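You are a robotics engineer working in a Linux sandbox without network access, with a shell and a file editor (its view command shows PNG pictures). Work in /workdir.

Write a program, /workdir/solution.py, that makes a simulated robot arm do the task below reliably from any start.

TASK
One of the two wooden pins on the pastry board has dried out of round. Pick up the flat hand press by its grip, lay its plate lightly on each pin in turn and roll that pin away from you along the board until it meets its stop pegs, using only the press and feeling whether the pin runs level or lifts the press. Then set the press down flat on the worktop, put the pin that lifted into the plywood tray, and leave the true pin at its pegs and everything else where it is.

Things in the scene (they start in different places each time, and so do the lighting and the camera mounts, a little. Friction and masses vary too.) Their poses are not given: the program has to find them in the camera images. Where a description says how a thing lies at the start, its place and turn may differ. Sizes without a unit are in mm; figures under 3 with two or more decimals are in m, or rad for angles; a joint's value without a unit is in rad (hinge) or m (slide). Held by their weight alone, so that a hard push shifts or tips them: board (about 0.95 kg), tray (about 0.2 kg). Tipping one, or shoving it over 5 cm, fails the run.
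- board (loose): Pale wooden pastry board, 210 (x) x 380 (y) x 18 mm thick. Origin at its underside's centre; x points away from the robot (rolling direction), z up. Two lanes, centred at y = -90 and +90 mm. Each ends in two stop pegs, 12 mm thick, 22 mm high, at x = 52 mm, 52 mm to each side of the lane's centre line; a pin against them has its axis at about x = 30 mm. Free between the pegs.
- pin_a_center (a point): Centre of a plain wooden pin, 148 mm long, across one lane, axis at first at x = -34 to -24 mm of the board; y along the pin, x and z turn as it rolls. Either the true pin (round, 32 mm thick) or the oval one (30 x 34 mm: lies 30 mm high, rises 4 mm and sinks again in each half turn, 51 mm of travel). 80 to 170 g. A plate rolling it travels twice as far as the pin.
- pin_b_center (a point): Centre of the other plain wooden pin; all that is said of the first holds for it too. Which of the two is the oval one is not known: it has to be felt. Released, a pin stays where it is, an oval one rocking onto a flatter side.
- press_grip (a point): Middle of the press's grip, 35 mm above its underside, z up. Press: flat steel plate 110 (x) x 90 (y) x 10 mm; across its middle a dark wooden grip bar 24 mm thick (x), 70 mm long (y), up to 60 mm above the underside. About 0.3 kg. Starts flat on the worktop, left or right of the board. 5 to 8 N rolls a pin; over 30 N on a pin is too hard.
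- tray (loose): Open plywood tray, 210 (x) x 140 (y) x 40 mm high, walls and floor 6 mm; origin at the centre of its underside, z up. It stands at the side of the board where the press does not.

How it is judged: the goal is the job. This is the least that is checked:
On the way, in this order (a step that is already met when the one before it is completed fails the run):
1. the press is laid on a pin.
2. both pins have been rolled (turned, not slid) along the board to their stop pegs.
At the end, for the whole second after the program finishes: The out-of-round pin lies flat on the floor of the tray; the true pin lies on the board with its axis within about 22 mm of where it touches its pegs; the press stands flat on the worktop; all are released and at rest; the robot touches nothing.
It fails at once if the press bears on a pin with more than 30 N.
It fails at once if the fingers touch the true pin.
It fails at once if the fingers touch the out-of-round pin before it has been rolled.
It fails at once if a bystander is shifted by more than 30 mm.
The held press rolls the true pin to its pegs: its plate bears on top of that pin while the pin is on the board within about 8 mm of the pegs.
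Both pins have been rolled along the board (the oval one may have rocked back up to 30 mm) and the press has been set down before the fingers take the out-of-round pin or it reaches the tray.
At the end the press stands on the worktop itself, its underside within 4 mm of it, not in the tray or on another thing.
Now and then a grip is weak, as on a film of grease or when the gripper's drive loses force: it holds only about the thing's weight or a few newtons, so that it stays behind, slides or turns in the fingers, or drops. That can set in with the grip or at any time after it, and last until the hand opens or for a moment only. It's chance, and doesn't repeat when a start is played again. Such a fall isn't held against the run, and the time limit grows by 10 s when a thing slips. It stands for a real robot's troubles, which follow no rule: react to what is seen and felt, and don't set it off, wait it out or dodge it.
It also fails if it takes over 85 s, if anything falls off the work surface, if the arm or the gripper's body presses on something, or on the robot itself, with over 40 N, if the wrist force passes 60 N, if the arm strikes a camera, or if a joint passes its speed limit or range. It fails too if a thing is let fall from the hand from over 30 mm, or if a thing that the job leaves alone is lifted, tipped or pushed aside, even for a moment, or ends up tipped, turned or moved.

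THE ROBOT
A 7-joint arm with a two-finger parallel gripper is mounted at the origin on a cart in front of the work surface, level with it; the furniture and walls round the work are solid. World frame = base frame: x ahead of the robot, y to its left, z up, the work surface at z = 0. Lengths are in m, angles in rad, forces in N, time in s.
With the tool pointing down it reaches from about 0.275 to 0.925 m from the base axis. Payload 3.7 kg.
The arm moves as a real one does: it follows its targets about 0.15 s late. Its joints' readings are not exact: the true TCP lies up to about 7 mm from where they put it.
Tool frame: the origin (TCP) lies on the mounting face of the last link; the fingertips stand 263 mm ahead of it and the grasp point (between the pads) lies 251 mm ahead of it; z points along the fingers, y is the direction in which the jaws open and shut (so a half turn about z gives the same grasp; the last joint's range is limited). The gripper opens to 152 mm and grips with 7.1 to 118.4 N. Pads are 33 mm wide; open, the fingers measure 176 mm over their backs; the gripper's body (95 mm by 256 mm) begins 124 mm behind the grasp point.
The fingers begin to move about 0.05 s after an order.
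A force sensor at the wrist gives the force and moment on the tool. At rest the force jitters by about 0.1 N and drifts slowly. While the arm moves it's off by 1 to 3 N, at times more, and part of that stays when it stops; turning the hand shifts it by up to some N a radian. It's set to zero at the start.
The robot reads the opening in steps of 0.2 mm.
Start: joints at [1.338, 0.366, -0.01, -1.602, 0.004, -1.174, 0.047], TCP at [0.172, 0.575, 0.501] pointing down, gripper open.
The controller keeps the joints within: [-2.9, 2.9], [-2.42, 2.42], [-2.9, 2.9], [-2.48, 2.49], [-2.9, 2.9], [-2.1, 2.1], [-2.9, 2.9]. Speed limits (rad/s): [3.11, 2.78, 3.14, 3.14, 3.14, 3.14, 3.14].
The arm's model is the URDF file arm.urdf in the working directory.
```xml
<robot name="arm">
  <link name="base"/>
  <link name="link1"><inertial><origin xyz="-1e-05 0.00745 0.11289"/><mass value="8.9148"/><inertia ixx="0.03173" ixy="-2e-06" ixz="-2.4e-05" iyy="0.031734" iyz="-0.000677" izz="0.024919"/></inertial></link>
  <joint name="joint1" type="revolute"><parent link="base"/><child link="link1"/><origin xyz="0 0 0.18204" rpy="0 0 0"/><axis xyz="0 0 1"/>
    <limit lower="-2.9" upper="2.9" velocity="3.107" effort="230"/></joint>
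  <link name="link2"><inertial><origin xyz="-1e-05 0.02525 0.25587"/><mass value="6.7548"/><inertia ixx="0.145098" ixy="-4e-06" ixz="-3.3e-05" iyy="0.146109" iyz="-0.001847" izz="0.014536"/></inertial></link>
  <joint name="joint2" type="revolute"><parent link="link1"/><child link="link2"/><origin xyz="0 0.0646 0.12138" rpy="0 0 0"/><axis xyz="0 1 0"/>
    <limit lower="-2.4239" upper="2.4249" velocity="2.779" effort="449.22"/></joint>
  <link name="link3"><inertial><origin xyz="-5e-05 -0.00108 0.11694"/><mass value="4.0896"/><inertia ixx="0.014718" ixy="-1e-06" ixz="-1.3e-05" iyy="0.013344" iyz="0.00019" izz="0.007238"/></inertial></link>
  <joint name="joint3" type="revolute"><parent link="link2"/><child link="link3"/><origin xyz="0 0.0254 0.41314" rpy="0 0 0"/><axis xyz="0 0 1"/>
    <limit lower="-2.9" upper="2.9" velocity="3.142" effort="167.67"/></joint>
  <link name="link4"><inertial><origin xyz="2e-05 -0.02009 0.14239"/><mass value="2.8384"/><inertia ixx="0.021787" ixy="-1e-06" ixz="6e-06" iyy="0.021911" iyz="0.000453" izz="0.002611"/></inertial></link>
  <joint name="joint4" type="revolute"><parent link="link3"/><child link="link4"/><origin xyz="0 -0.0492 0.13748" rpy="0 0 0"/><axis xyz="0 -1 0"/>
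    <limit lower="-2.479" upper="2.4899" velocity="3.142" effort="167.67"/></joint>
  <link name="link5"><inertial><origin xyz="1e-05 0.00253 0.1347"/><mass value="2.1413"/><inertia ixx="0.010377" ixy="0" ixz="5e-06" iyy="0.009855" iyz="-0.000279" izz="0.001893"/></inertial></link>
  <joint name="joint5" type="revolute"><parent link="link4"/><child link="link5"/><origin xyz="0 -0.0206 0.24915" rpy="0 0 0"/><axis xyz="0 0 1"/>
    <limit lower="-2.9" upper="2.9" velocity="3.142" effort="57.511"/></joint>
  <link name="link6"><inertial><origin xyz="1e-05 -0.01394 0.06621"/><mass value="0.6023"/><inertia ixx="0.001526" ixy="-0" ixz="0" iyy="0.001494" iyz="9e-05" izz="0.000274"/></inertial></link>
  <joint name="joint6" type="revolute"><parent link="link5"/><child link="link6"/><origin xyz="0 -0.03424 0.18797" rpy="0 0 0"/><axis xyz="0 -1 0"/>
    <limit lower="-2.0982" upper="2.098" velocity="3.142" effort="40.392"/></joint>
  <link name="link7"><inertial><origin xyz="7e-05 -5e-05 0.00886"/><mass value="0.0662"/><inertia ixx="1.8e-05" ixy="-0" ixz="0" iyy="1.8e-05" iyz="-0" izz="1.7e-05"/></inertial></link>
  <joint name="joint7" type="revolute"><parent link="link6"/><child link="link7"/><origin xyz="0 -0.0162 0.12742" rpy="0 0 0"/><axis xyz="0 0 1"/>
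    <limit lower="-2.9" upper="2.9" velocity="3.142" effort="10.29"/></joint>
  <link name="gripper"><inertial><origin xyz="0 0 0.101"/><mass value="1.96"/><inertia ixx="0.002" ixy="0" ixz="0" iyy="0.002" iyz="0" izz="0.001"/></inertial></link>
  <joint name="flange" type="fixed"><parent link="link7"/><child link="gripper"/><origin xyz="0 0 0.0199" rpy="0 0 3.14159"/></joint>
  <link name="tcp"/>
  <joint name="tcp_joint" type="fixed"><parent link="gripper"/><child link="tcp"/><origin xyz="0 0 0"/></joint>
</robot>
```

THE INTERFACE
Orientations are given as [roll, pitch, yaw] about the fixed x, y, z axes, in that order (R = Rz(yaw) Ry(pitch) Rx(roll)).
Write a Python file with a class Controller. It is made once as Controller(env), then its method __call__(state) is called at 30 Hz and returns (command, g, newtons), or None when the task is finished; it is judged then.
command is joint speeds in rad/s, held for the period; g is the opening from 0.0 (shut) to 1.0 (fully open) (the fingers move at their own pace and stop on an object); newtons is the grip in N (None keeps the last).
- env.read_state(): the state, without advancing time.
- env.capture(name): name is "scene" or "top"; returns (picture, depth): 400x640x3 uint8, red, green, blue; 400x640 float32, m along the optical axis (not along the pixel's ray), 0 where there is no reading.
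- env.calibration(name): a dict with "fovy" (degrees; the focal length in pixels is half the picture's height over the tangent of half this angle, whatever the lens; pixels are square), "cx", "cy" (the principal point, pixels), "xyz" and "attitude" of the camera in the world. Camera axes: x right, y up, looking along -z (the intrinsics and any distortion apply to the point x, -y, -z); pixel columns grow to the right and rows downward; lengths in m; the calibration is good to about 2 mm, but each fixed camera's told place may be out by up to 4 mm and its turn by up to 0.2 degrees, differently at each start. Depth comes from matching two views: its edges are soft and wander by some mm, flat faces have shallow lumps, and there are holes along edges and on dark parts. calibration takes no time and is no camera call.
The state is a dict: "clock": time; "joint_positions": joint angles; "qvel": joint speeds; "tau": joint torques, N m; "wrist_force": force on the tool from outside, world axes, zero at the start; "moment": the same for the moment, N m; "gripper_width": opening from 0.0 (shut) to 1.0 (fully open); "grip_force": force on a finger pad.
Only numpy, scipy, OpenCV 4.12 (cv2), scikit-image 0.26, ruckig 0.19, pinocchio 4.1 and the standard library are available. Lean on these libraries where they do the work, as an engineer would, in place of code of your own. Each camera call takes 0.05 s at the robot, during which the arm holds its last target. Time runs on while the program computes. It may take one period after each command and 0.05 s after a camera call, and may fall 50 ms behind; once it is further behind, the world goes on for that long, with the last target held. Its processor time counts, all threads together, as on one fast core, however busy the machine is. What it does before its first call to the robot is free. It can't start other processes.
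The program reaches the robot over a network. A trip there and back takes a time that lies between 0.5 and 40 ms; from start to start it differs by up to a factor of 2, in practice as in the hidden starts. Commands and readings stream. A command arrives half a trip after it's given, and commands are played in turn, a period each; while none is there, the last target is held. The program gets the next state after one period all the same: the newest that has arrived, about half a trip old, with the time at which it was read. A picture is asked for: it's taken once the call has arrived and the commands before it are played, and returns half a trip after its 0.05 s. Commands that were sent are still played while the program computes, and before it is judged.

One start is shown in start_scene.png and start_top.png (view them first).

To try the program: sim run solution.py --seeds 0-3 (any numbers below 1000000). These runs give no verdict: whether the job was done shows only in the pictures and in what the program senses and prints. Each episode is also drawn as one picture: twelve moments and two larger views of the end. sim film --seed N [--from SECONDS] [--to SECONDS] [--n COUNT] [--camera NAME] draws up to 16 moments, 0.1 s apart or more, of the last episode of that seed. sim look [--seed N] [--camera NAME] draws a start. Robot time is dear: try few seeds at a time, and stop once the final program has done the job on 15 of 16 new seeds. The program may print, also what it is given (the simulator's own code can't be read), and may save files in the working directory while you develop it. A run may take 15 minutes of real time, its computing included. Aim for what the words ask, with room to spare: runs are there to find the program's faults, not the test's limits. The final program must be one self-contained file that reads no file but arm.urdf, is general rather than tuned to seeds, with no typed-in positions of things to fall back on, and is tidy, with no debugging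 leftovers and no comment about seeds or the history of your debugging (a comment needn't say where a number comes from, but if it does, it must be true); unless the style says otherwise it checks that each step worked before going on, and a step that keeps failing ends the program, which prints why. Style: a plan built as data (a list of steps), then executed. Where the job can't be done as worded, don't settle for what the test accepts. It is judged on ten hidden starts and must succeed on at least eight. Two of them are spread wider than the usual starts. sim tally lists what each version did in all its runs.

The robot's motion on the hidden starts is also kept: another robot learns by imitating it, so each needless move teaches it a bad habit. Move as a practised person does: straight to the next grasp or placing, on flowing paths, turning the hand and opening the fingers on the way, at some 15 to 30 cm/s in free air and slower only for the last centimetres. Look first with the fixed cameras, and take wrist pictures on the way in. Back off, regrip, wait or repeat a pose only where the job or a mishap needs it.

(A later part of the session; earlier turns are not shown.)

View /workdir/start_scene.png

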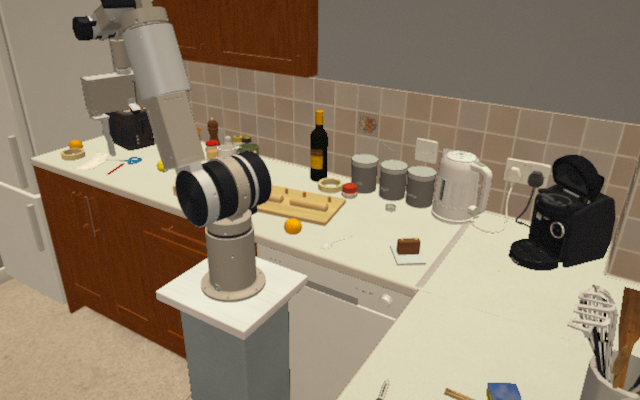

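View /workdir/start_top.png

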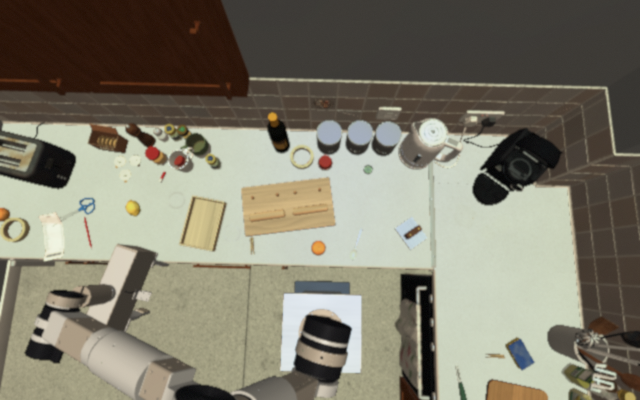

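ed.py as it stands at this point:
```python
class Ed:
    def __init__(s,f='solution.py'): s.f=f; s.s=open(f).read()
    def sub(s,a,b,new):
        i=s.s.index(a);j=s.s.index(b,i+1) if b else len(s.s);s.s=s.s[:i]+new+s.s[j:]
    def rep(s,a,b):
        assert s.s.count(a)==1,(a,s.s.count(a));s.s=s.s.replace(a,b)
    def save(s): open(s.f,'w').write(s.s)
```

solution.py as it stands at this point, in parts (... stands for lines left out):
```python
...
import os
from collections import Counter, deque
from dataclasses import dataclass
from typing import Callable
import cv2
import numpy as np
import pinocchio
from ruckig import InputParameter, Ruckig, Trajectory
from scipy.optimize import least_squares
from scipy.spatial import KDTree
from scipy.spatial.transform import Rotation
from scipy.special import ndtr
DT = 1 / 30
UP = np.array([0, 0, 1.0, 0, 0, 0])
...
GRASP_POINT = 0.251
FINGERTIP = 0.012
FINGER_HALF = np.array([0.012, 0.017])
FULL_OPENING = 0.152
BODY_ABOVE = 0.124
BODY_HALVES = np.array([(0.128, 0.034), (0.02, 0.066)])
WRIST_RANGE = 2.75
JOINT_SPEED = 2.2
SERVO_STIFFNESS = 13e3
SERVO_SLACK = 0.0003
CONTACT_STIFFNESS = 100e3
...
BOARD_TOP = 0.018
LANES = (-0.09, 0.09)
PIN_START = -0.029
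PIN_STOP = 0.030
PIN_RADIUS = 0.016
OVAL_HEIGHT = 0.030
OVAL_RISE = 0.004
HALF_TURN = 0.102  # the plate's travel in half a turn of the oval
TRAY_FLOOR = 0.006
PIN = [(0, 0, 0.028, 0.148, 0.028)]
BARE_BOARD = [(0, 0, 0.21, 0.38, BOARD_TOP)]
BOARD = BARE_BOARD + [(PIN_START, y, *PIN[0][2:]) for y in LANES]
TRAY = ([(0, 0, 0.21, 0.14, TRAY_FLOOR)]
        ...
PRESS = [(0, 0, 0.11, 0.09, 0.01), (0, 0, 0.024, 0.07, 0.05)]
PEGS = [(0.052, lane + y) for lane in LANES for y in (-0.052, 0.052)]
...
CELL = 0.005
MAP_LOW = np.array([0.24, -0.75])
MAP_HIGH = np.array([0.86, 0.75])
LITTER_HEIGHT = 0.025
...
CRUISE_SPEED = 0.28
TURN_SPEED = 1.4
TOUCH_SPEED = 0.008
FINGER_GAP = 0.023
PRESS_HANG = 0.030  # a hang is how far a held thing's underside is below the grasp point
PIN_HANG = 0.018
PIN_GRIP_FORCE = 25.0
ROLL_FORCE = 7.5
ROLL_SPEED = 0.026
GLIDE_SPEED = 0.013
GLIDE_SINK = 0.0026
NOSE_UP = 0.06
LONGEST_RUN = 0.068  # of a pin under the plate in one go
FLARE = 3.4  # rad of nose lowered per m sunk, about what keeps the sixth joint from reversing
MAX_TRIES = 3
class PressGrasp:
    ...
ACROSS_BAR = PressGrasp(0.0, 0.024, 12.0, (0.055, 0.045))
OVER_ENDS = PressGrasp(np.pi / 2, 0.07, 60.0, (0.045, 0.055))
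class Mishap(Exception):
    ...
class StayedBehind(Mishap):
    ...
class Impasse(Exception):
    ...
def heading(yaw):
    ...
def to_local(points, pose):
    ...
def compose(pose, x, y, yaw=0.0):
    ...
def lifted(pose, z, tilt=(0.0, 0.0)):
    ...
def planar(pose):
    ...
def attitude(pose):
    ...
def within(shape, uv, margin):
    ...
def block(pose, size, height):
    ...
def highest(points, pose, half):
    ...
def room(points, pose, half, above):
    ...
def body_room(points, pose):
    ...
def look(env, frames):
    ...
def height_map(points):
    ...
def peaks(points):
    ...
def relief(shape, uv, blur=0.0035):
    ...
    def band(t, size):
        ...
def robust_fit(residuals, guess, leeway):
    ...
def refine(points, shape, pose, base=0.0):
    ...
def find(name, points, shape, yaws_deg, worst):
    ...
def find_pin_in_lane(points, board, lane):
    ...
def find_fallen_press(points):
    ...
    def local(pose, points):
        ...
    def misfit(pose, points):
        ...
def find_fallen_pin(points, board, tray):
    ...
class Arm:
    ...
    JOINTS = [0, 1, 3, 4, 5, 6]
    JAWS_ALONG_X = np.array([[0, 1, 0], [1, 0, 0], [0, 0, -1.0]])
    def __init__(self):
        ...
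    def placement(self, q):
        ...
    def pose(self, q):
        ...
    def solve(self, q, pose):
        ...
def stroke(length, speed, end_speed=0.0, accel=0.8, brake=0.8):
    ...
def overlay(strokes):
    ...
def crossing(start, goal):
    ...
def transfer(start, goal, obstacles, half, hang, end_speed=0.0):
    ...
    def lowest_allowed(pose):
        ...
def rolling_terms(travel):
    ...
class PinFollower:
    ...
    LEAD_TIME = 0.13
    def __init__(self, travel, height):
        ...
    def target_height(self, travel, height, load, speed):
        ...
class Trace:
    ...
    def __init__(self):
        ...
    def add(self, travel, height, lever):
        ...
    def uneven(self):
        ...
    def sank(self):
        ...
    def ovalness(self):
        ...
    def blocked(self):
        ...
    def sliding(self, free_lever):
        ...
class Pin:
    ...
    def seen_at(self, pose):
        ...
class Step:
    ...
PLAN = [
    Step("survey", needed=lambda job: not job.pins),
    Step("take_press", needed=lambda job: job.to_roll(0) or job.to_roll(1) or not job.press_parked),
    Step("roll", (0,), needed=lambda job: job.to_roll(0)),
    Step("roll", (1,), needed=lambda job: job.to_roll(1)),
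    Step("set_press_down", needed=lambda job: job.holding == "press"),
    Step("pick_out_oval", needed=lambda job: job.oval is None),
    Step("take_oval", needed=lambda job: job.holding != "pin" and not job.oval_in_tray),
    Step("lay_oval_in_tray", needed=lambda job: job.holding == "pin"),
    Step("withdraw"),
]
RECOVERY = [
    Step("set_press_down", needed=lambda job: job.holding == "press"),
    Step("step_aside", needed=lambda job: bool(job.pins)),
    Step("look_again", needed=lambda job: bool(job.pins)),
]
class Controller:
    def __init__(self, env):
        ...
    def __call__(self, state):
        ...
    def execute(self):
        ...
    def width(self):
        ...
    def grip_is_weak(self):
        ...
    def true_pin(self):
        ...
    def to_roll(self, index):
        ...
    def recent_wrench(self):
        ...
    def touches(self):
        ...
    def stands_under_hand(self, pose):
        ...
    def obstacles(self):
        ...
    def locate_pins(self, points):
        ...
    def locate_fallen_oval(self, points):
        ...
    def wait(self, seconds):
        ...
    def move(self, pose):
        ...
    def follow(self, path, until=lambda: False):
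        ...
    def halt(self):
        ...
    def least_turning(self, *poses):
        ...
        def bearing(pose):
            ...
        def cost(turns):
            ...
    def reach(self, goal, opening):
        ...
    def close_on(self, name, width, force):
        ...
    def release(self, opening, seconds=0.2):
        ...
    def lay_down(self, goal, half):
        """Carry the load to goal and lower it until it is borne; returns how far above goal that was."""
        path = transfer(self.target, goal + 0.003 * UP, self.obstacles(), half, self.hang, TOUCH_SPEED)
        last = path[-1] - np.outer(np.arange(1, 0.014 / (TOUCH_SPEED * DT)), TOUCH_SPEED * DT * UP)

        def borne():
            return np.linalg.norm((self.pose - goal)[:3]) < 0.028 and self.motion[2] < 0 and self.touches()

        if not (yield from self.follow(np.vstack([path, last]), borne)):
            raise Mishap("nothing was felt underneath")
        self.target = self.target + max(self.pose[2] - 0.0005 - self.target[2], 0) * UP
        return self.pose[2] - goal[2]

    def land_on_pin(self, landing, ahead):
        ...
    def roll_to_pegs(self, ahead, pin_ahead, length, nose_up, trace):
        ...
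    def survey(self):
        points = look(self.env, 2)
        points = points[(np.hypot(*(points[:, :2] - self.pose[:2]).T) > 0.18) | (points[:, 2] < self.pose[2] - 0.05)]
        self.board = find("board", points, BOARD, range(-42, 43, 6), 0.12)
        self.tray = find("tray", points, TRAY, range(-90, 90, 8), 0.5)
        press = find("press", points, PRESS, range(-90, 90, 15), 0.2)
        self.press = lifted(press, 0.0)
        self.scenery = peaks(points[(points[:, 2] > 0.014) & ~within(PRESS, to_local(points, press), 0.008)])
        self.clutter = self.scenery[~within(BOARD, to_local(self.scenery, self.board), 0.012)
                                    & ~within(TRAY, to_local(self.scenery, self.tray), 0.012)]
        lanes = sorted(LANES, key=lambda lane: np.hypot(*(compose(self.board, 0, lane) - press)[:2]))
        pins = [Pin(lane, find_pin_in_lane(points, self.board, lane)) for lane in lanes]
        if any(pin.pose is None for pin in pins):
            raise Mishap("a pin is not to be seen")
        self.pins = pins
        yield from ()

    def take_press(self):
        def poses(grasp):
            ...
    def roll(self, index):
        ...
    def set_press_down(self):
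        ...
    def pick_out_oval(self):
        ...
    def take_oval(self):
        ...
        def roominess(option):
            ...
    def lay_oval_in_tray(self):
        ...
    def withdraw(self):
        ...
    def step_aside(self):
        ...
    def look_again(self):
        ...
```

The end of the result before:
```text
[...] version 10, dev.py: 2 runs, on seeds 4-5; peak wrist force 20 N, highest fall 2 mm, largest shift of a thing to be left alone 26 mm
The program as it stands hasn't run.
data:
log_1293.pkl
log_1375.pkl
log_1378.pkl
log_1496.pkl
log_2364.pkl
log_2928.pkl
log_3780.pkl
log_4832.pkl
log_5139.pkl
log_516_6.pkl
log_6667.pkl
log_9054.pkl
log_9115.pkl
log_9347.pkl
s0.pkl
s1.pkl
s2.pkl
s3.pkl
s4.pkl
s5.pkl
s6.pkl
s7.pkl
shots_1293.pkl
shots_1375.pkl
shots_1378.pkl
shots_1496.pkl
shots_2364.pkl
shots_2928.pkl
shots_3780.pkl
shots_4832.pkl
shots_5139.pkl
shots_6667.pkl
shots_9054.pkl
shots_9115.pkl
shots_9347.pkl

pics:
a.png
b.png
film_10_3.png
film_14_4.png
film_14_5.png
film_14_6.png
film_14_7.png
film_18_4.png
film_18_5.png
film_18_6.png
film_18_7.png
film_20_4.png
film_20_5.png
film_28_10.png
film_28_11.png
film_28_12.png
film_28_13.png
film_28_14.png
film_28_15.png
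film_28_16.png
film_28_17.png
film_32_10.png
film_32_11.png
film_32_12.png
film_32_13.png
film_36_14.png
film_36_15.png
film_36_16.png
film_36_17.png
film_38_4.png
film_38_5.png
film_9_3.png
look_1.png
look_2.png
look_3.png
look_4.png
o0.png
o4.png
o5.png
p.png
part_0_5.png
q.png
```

```bash
cd /workdir && python plot.py data/log_1378.pkl 14 45 pics/p.png; python plot.py data/log_3780.pkl 3 9 pics/q.png; python -c "
import pickle
L=pickle.load(open('data/log_1378.pkl','rb'));print(L[-1]['clock'])
t=None
for l in L:
    if l['tag']!=t: t=l['tag'];print(round(l['clock'],2),t,l['x'].round(4))
"
```

View /workdir/pics/film_38_5.png

View /workdir/pics/p.png

```text
31.0333
0.0 move [0.1718 0.5744 0.2497]
5.27 close_on [ 0.5772 -0.3709  0.0355]
5.67 move [ 0.5762 -0.3705  0.0315]
21.8 halt [0.5328 0.0136 0.0667]
21.97 move [0.5355 0.0133 0.0665]
26.13 halt [ 0.5749 -0.3712  0.0233]
26.3 move [ 0.5754 -0.3705  0.0225]
28.5 halt [ 0.5773 -0.3716  0.0242]
28.67 move [ 0.5761 -0.3709  0.023 ]
30.87 halt [ 0.5778 -0.3719  0.0245]
31.03  [ 0.5769 -0.3704  0.0232]
```

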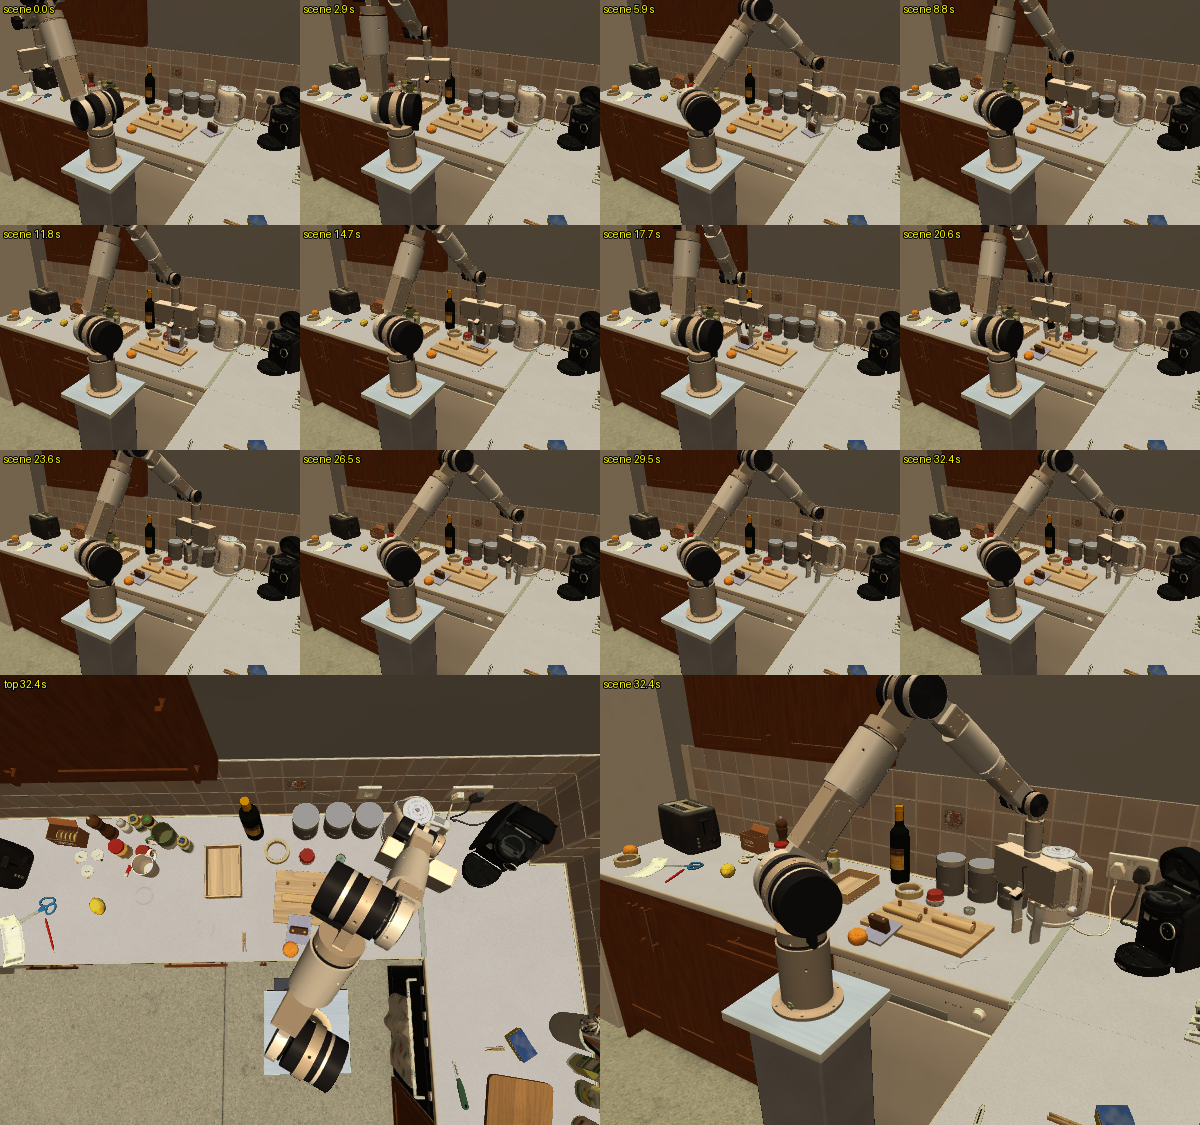

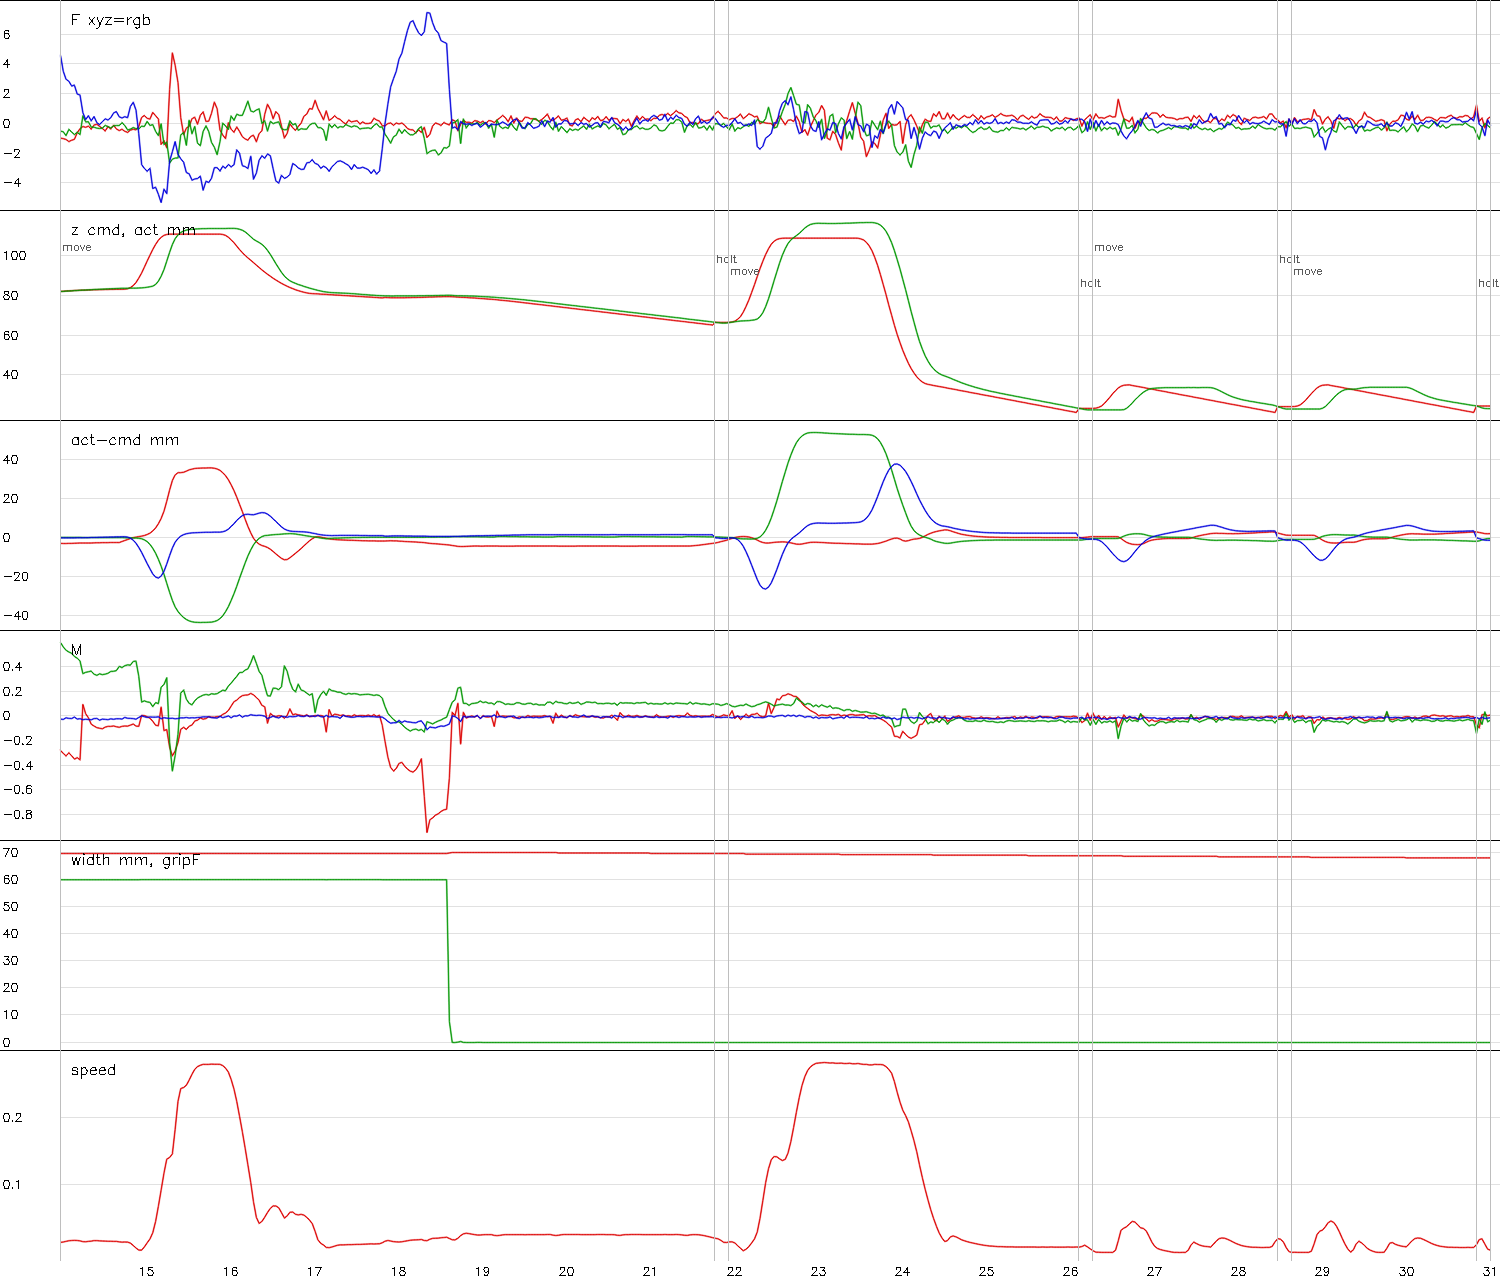

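View /workdir/pics/q.png

```bash
cd /workdir && python -c "
import pickle,numpy as np
L=pickle.load(open('data/log_3780.pkl','rb'))
t=None
for i,l in enumerate(L):
    if l['tag']!=t: t=l['tag'];print(round(l['clock'],2),t,l['x'].round(4),l['p'][:3].round(4))
i=[k for k,l in enumerate(L) if l['tag']=='halt'][0]
for l in L[i-24:i+2]: print(round(l['clock'],2),l['x'].round(4),l['p'][:3].round(4),round(l['gripper_width']*152,1),round(l['grip_force'],1),np.round(l['wrist_force'],1))
"
```

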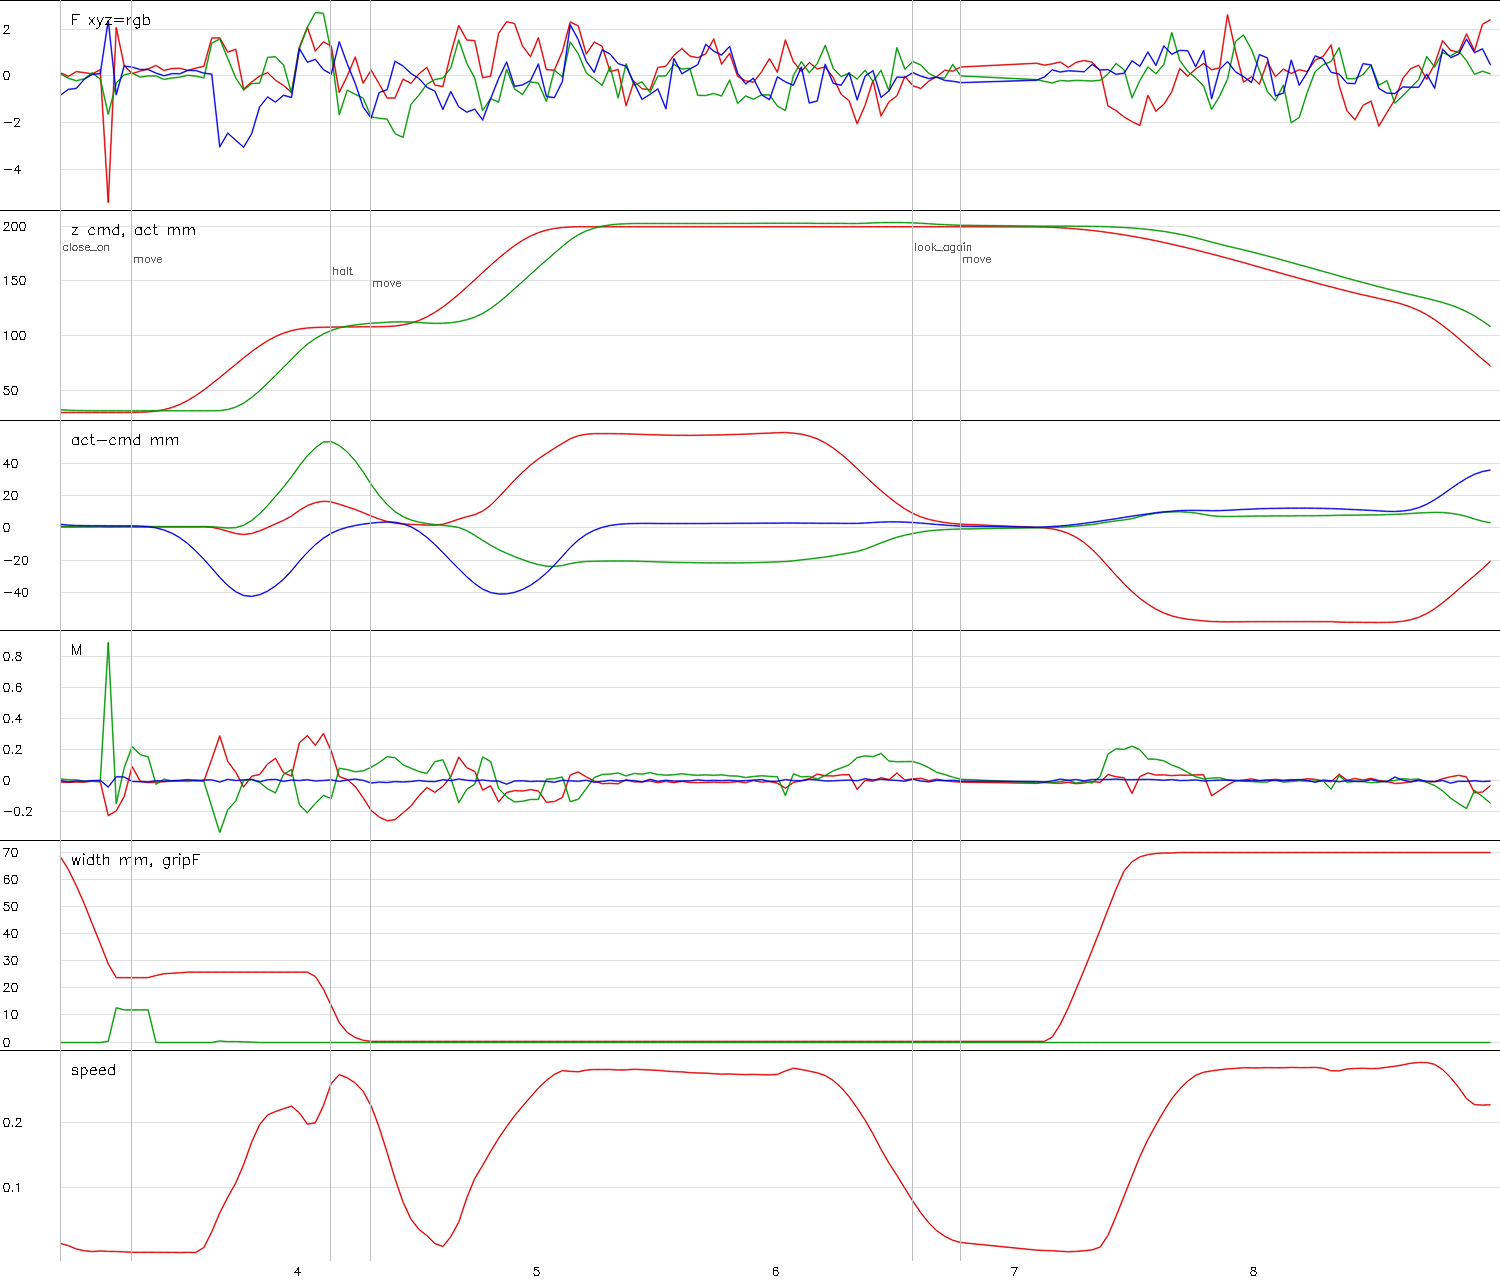

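```text
0.0 move [0.1718 0.5744 0.2497] [0.1718 0.5744 0.2497]
2.9 close_on [0.4919 0.3869 0.036 ] [0.4906 0.3852 0.03  ]
3.3 move [0.4916 0.3861 0.0315] [0.4906 0.3852 0.03  ]
4.13 halt [0.4847 0.3572 0.105 ] [0.4684 0.3037 0.1081]
4.3 move [0.4719 0.3158 0.1116] [0.4643 0.2887 0.1084]
6.57 look_again [0.0829 0.4408 0.2036] [0.0737 0.4439 0.2   ]
6.77 move [0.0763 0.4435 0.2014] [0.0737 0.4439 0.2   ]
9.55 close_on [0.487  0.3841 0.0346] [0.4864 0.3823 0.03  ]
9.95 move [0.4873 0.3832 0.0313] [0.4864 0.3823 0.03  ]
30.18 release [0.4914 0.3859 0.0314] [0.4906 0.3852 0.0309]
30.28 move [0.4915 0.386  0.0309] [0.4906 0.3852 0.0309]
32.9 close_on [0.5269 0.0706 0.0394] [0.5268 0.0698 0.036 ]
33.3 move [0.5278 0.0707 0.0368] [0.5268 0.0698 0.036 ]
36.83 release [ 0.5133 -0.4074  0.0245] [ 0.5122 -0.4066  0.024 ]
37.03 move [ 0.5134 -0.4075  0.0244] [ 0.5122 -0.4066  0.0241]
37.93 withdraw [ 0.5119 -0.4057  0.1051] [ 0.5122 -0.4066  0.11  ]
38.13  [ 0.5124 -0.4059  0.1094] [ 0.5122 -0.4066  0.11  ]
3.33 [0.4916 0.3861 0.0315] [0.4906 0.3852 0.0301] 23.9 12.0 [ 0.2 -0.   0.3]
3.37 [0.4916 0.3861 0.0315] [0.4906 0.3852 0.0305] 23.9 12.0 [0.3 0.  0.3]
3.4 [0.4916 0.3861 0.0315] [0.4906 0.3852 0.0312] 24.7 0.0 [0.5 0.  0.1]
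3.43 [0.4916 0.3861 0.0315] [0.4906 0.3852 0.0325] 25.3 0.0 [ 0.3 -0.1  0. ]
3.47 [0.4916 0.3861 0.0315] [0.4906 0.3852 0.0345] 25.5 0.0 [ 0.3 -0.1  0.1]
3.5 [0.4916 0.3861 0.0315] [0.4906 0.3852 0.0373] 25.7 0.0 [ 0.3 -0.   0.1]
3.53 [0.4916 0.3861 0.0315] [0.4906 0.3852 0.041 ] 25.9 0.0 [0.2 0.  0.3]
3.57 [0.4916 0.3861 0.0315] [0.4906 0.3852 0.0455] 25.9 0.0 [0.3 0.  0.2]
3.6 [0.4916 0.3861 0.0315] [0.4906 0.3851 0.0506] 25.9 0.0 [ 0.4 -0.1  0.1]
3.63 [0.4912 0.3858 0.0315] [0.4905 0.3848 0.0561] 25.9 0.0 [1.6 1.4 0.1]
3.67 [0.49   0.3848 0.0317] [0.4903 0.3842 0.062 ] 25.9 0.5 [ 1.6  1.6 -3. ]
3.7 [0.4882 0.3833 0.0327] [0.49   0.3831 0.068 ] 25.9 0.3 [ 1.   0.8 -2.4]
3.73 [0.4864 0.3817 0.0349] [0.4896 0.3813 0.0741] 25.9 0.3 [ 1.2 -0.1 -2.7]
3.77 [0.485  0.3806 0.0385] [0.4889 0.3787 0.08  ] 25.9 0.2 [-0.5 -0.6 -3. ]
3.8 [0.4847 0.3802 0.0437] [0.4879 0.3753 0.0857] 25.9 0.1 [-0.2 -0.3 -2.5]
3.83 [0.4852 0.3801 0.0499] [0.4868 0.3711 0.0909] 25.9 0.0 [ 0.  -0.3 -1.3]
3.87 [0.4858 0.3801 0.0568] [0.4854 0.366  0.0956] 25.9 0.0 [ 0.2  0.8 -0.9]
3.9 [0.4865 0.3797 0.064 ] [0.4837 0.36   0.0996] 25.9 0.0 [-0.2  0.8 -1.1]
3.93 [0.4868 0.3786 0.0713] [0.4819 0.3532 0.1027] 25.9 0.0 [-0.4  0.5 -0.8]
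3.97 [0.4874 0.3774 0.0787] [0.4798 0.3456 0.1049] 25.9 0.0 [-0.7 -0.7 -0.9]
4.0 [0.4887 0.3761 0.0861] [0.4776 0.3375 0.1064] 25.9 0.0 [1.2 1.2 1.2]
4.03 [0.4893 0.3738 0.0925] [0.4753 0.329  0.1073] 25.9 0.0 [2.1 2.1 0.6]
4.07 [0.4887 0.3699 0.0978] [0.4729 0.3201 0.1078] 24.3 0.0 [1.1 2.7 0.7]
4.1 [0.4872 0.3645 0.1019] [0.4704 0.3112 0.108 ] 19.6 0.0 [1.5 2.7 0.3]
4.13 [0.4847 0.3572 0.105 ] [0.4684 0.3037 0.1081] 13.6 0.0 [1.3 1.  0.1]
4.17 [0.4816 0.3489 0.1074] [0.4668 0.2977 0.1082] 7.3 0.0 [-0.7 -1.6  1.5]
```

```bash
cd /workdir && python - <<'E'
from ed import Ed
e=Ed()
e.rep('''            raise Mishap("nothing was felt underneath")''','''            yield from self.release(self.held_width + 0.02)
            raise Mishap("nothing was felt underneath")''')
e.rep('range(-90, 90, 8), 0.5)','range(-90, 90, 8), 0.55)')
e.save()
E
inj(){ (cat solution.py wrap.py; sed "s/__CASES__/$1/" inject.py) > dev.py; }
inj "{'3780':('roll',(0,),0.0,0.52),'1378':('roll',(1,),3.7,'weak',1.5)}"; sim run dev.py --seeds 4-5
```

```text
seed 4: ran (35.18 s, 0.53 s of it while the program computed)
  peaks (forces smoothed over 0.04 s; joint_speed as a share of its limit): {'wrist_N': 13.87, 'joint_speed': 0.29}
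  printed:
    LOG 3780
    CASE ('roll', (0,), 0.0, 0.52)
    4.0 s, roll: the press stayed behind
    The pin in lane +0.09 feels 100% oval.
    The pin in lane -0.09 feels 1% oval.
    Done: the out-of-round pin is in the tray.
seed 5: ran (48.07 s, 0.65 s of it while the program computed)
  peaks (forces smoothed over 0.04 s; joint_speed as a share of its limit): {'wrist_N': 19.81, 'joint_speed': 0.55}
  printed:
    LOG 1378
    CASE ('roll', (1,), 3.7, 'weak', 1.5)
    The pin in lane -0.09 feels 98% oval.
    The pin in lane +0.09 feels 0% oval.
    24.2 s, roll: the press slid in the fingers
    28.6 s, set_press_down: nothing was felt underneath
    Done: the out-of-round pin is in the tray.
seed 4 drawn, picture: /workdir/pics/film_40_4.png
seed 5 drawn, picture: /workdir/pics/film_40_5.png
2 run
```

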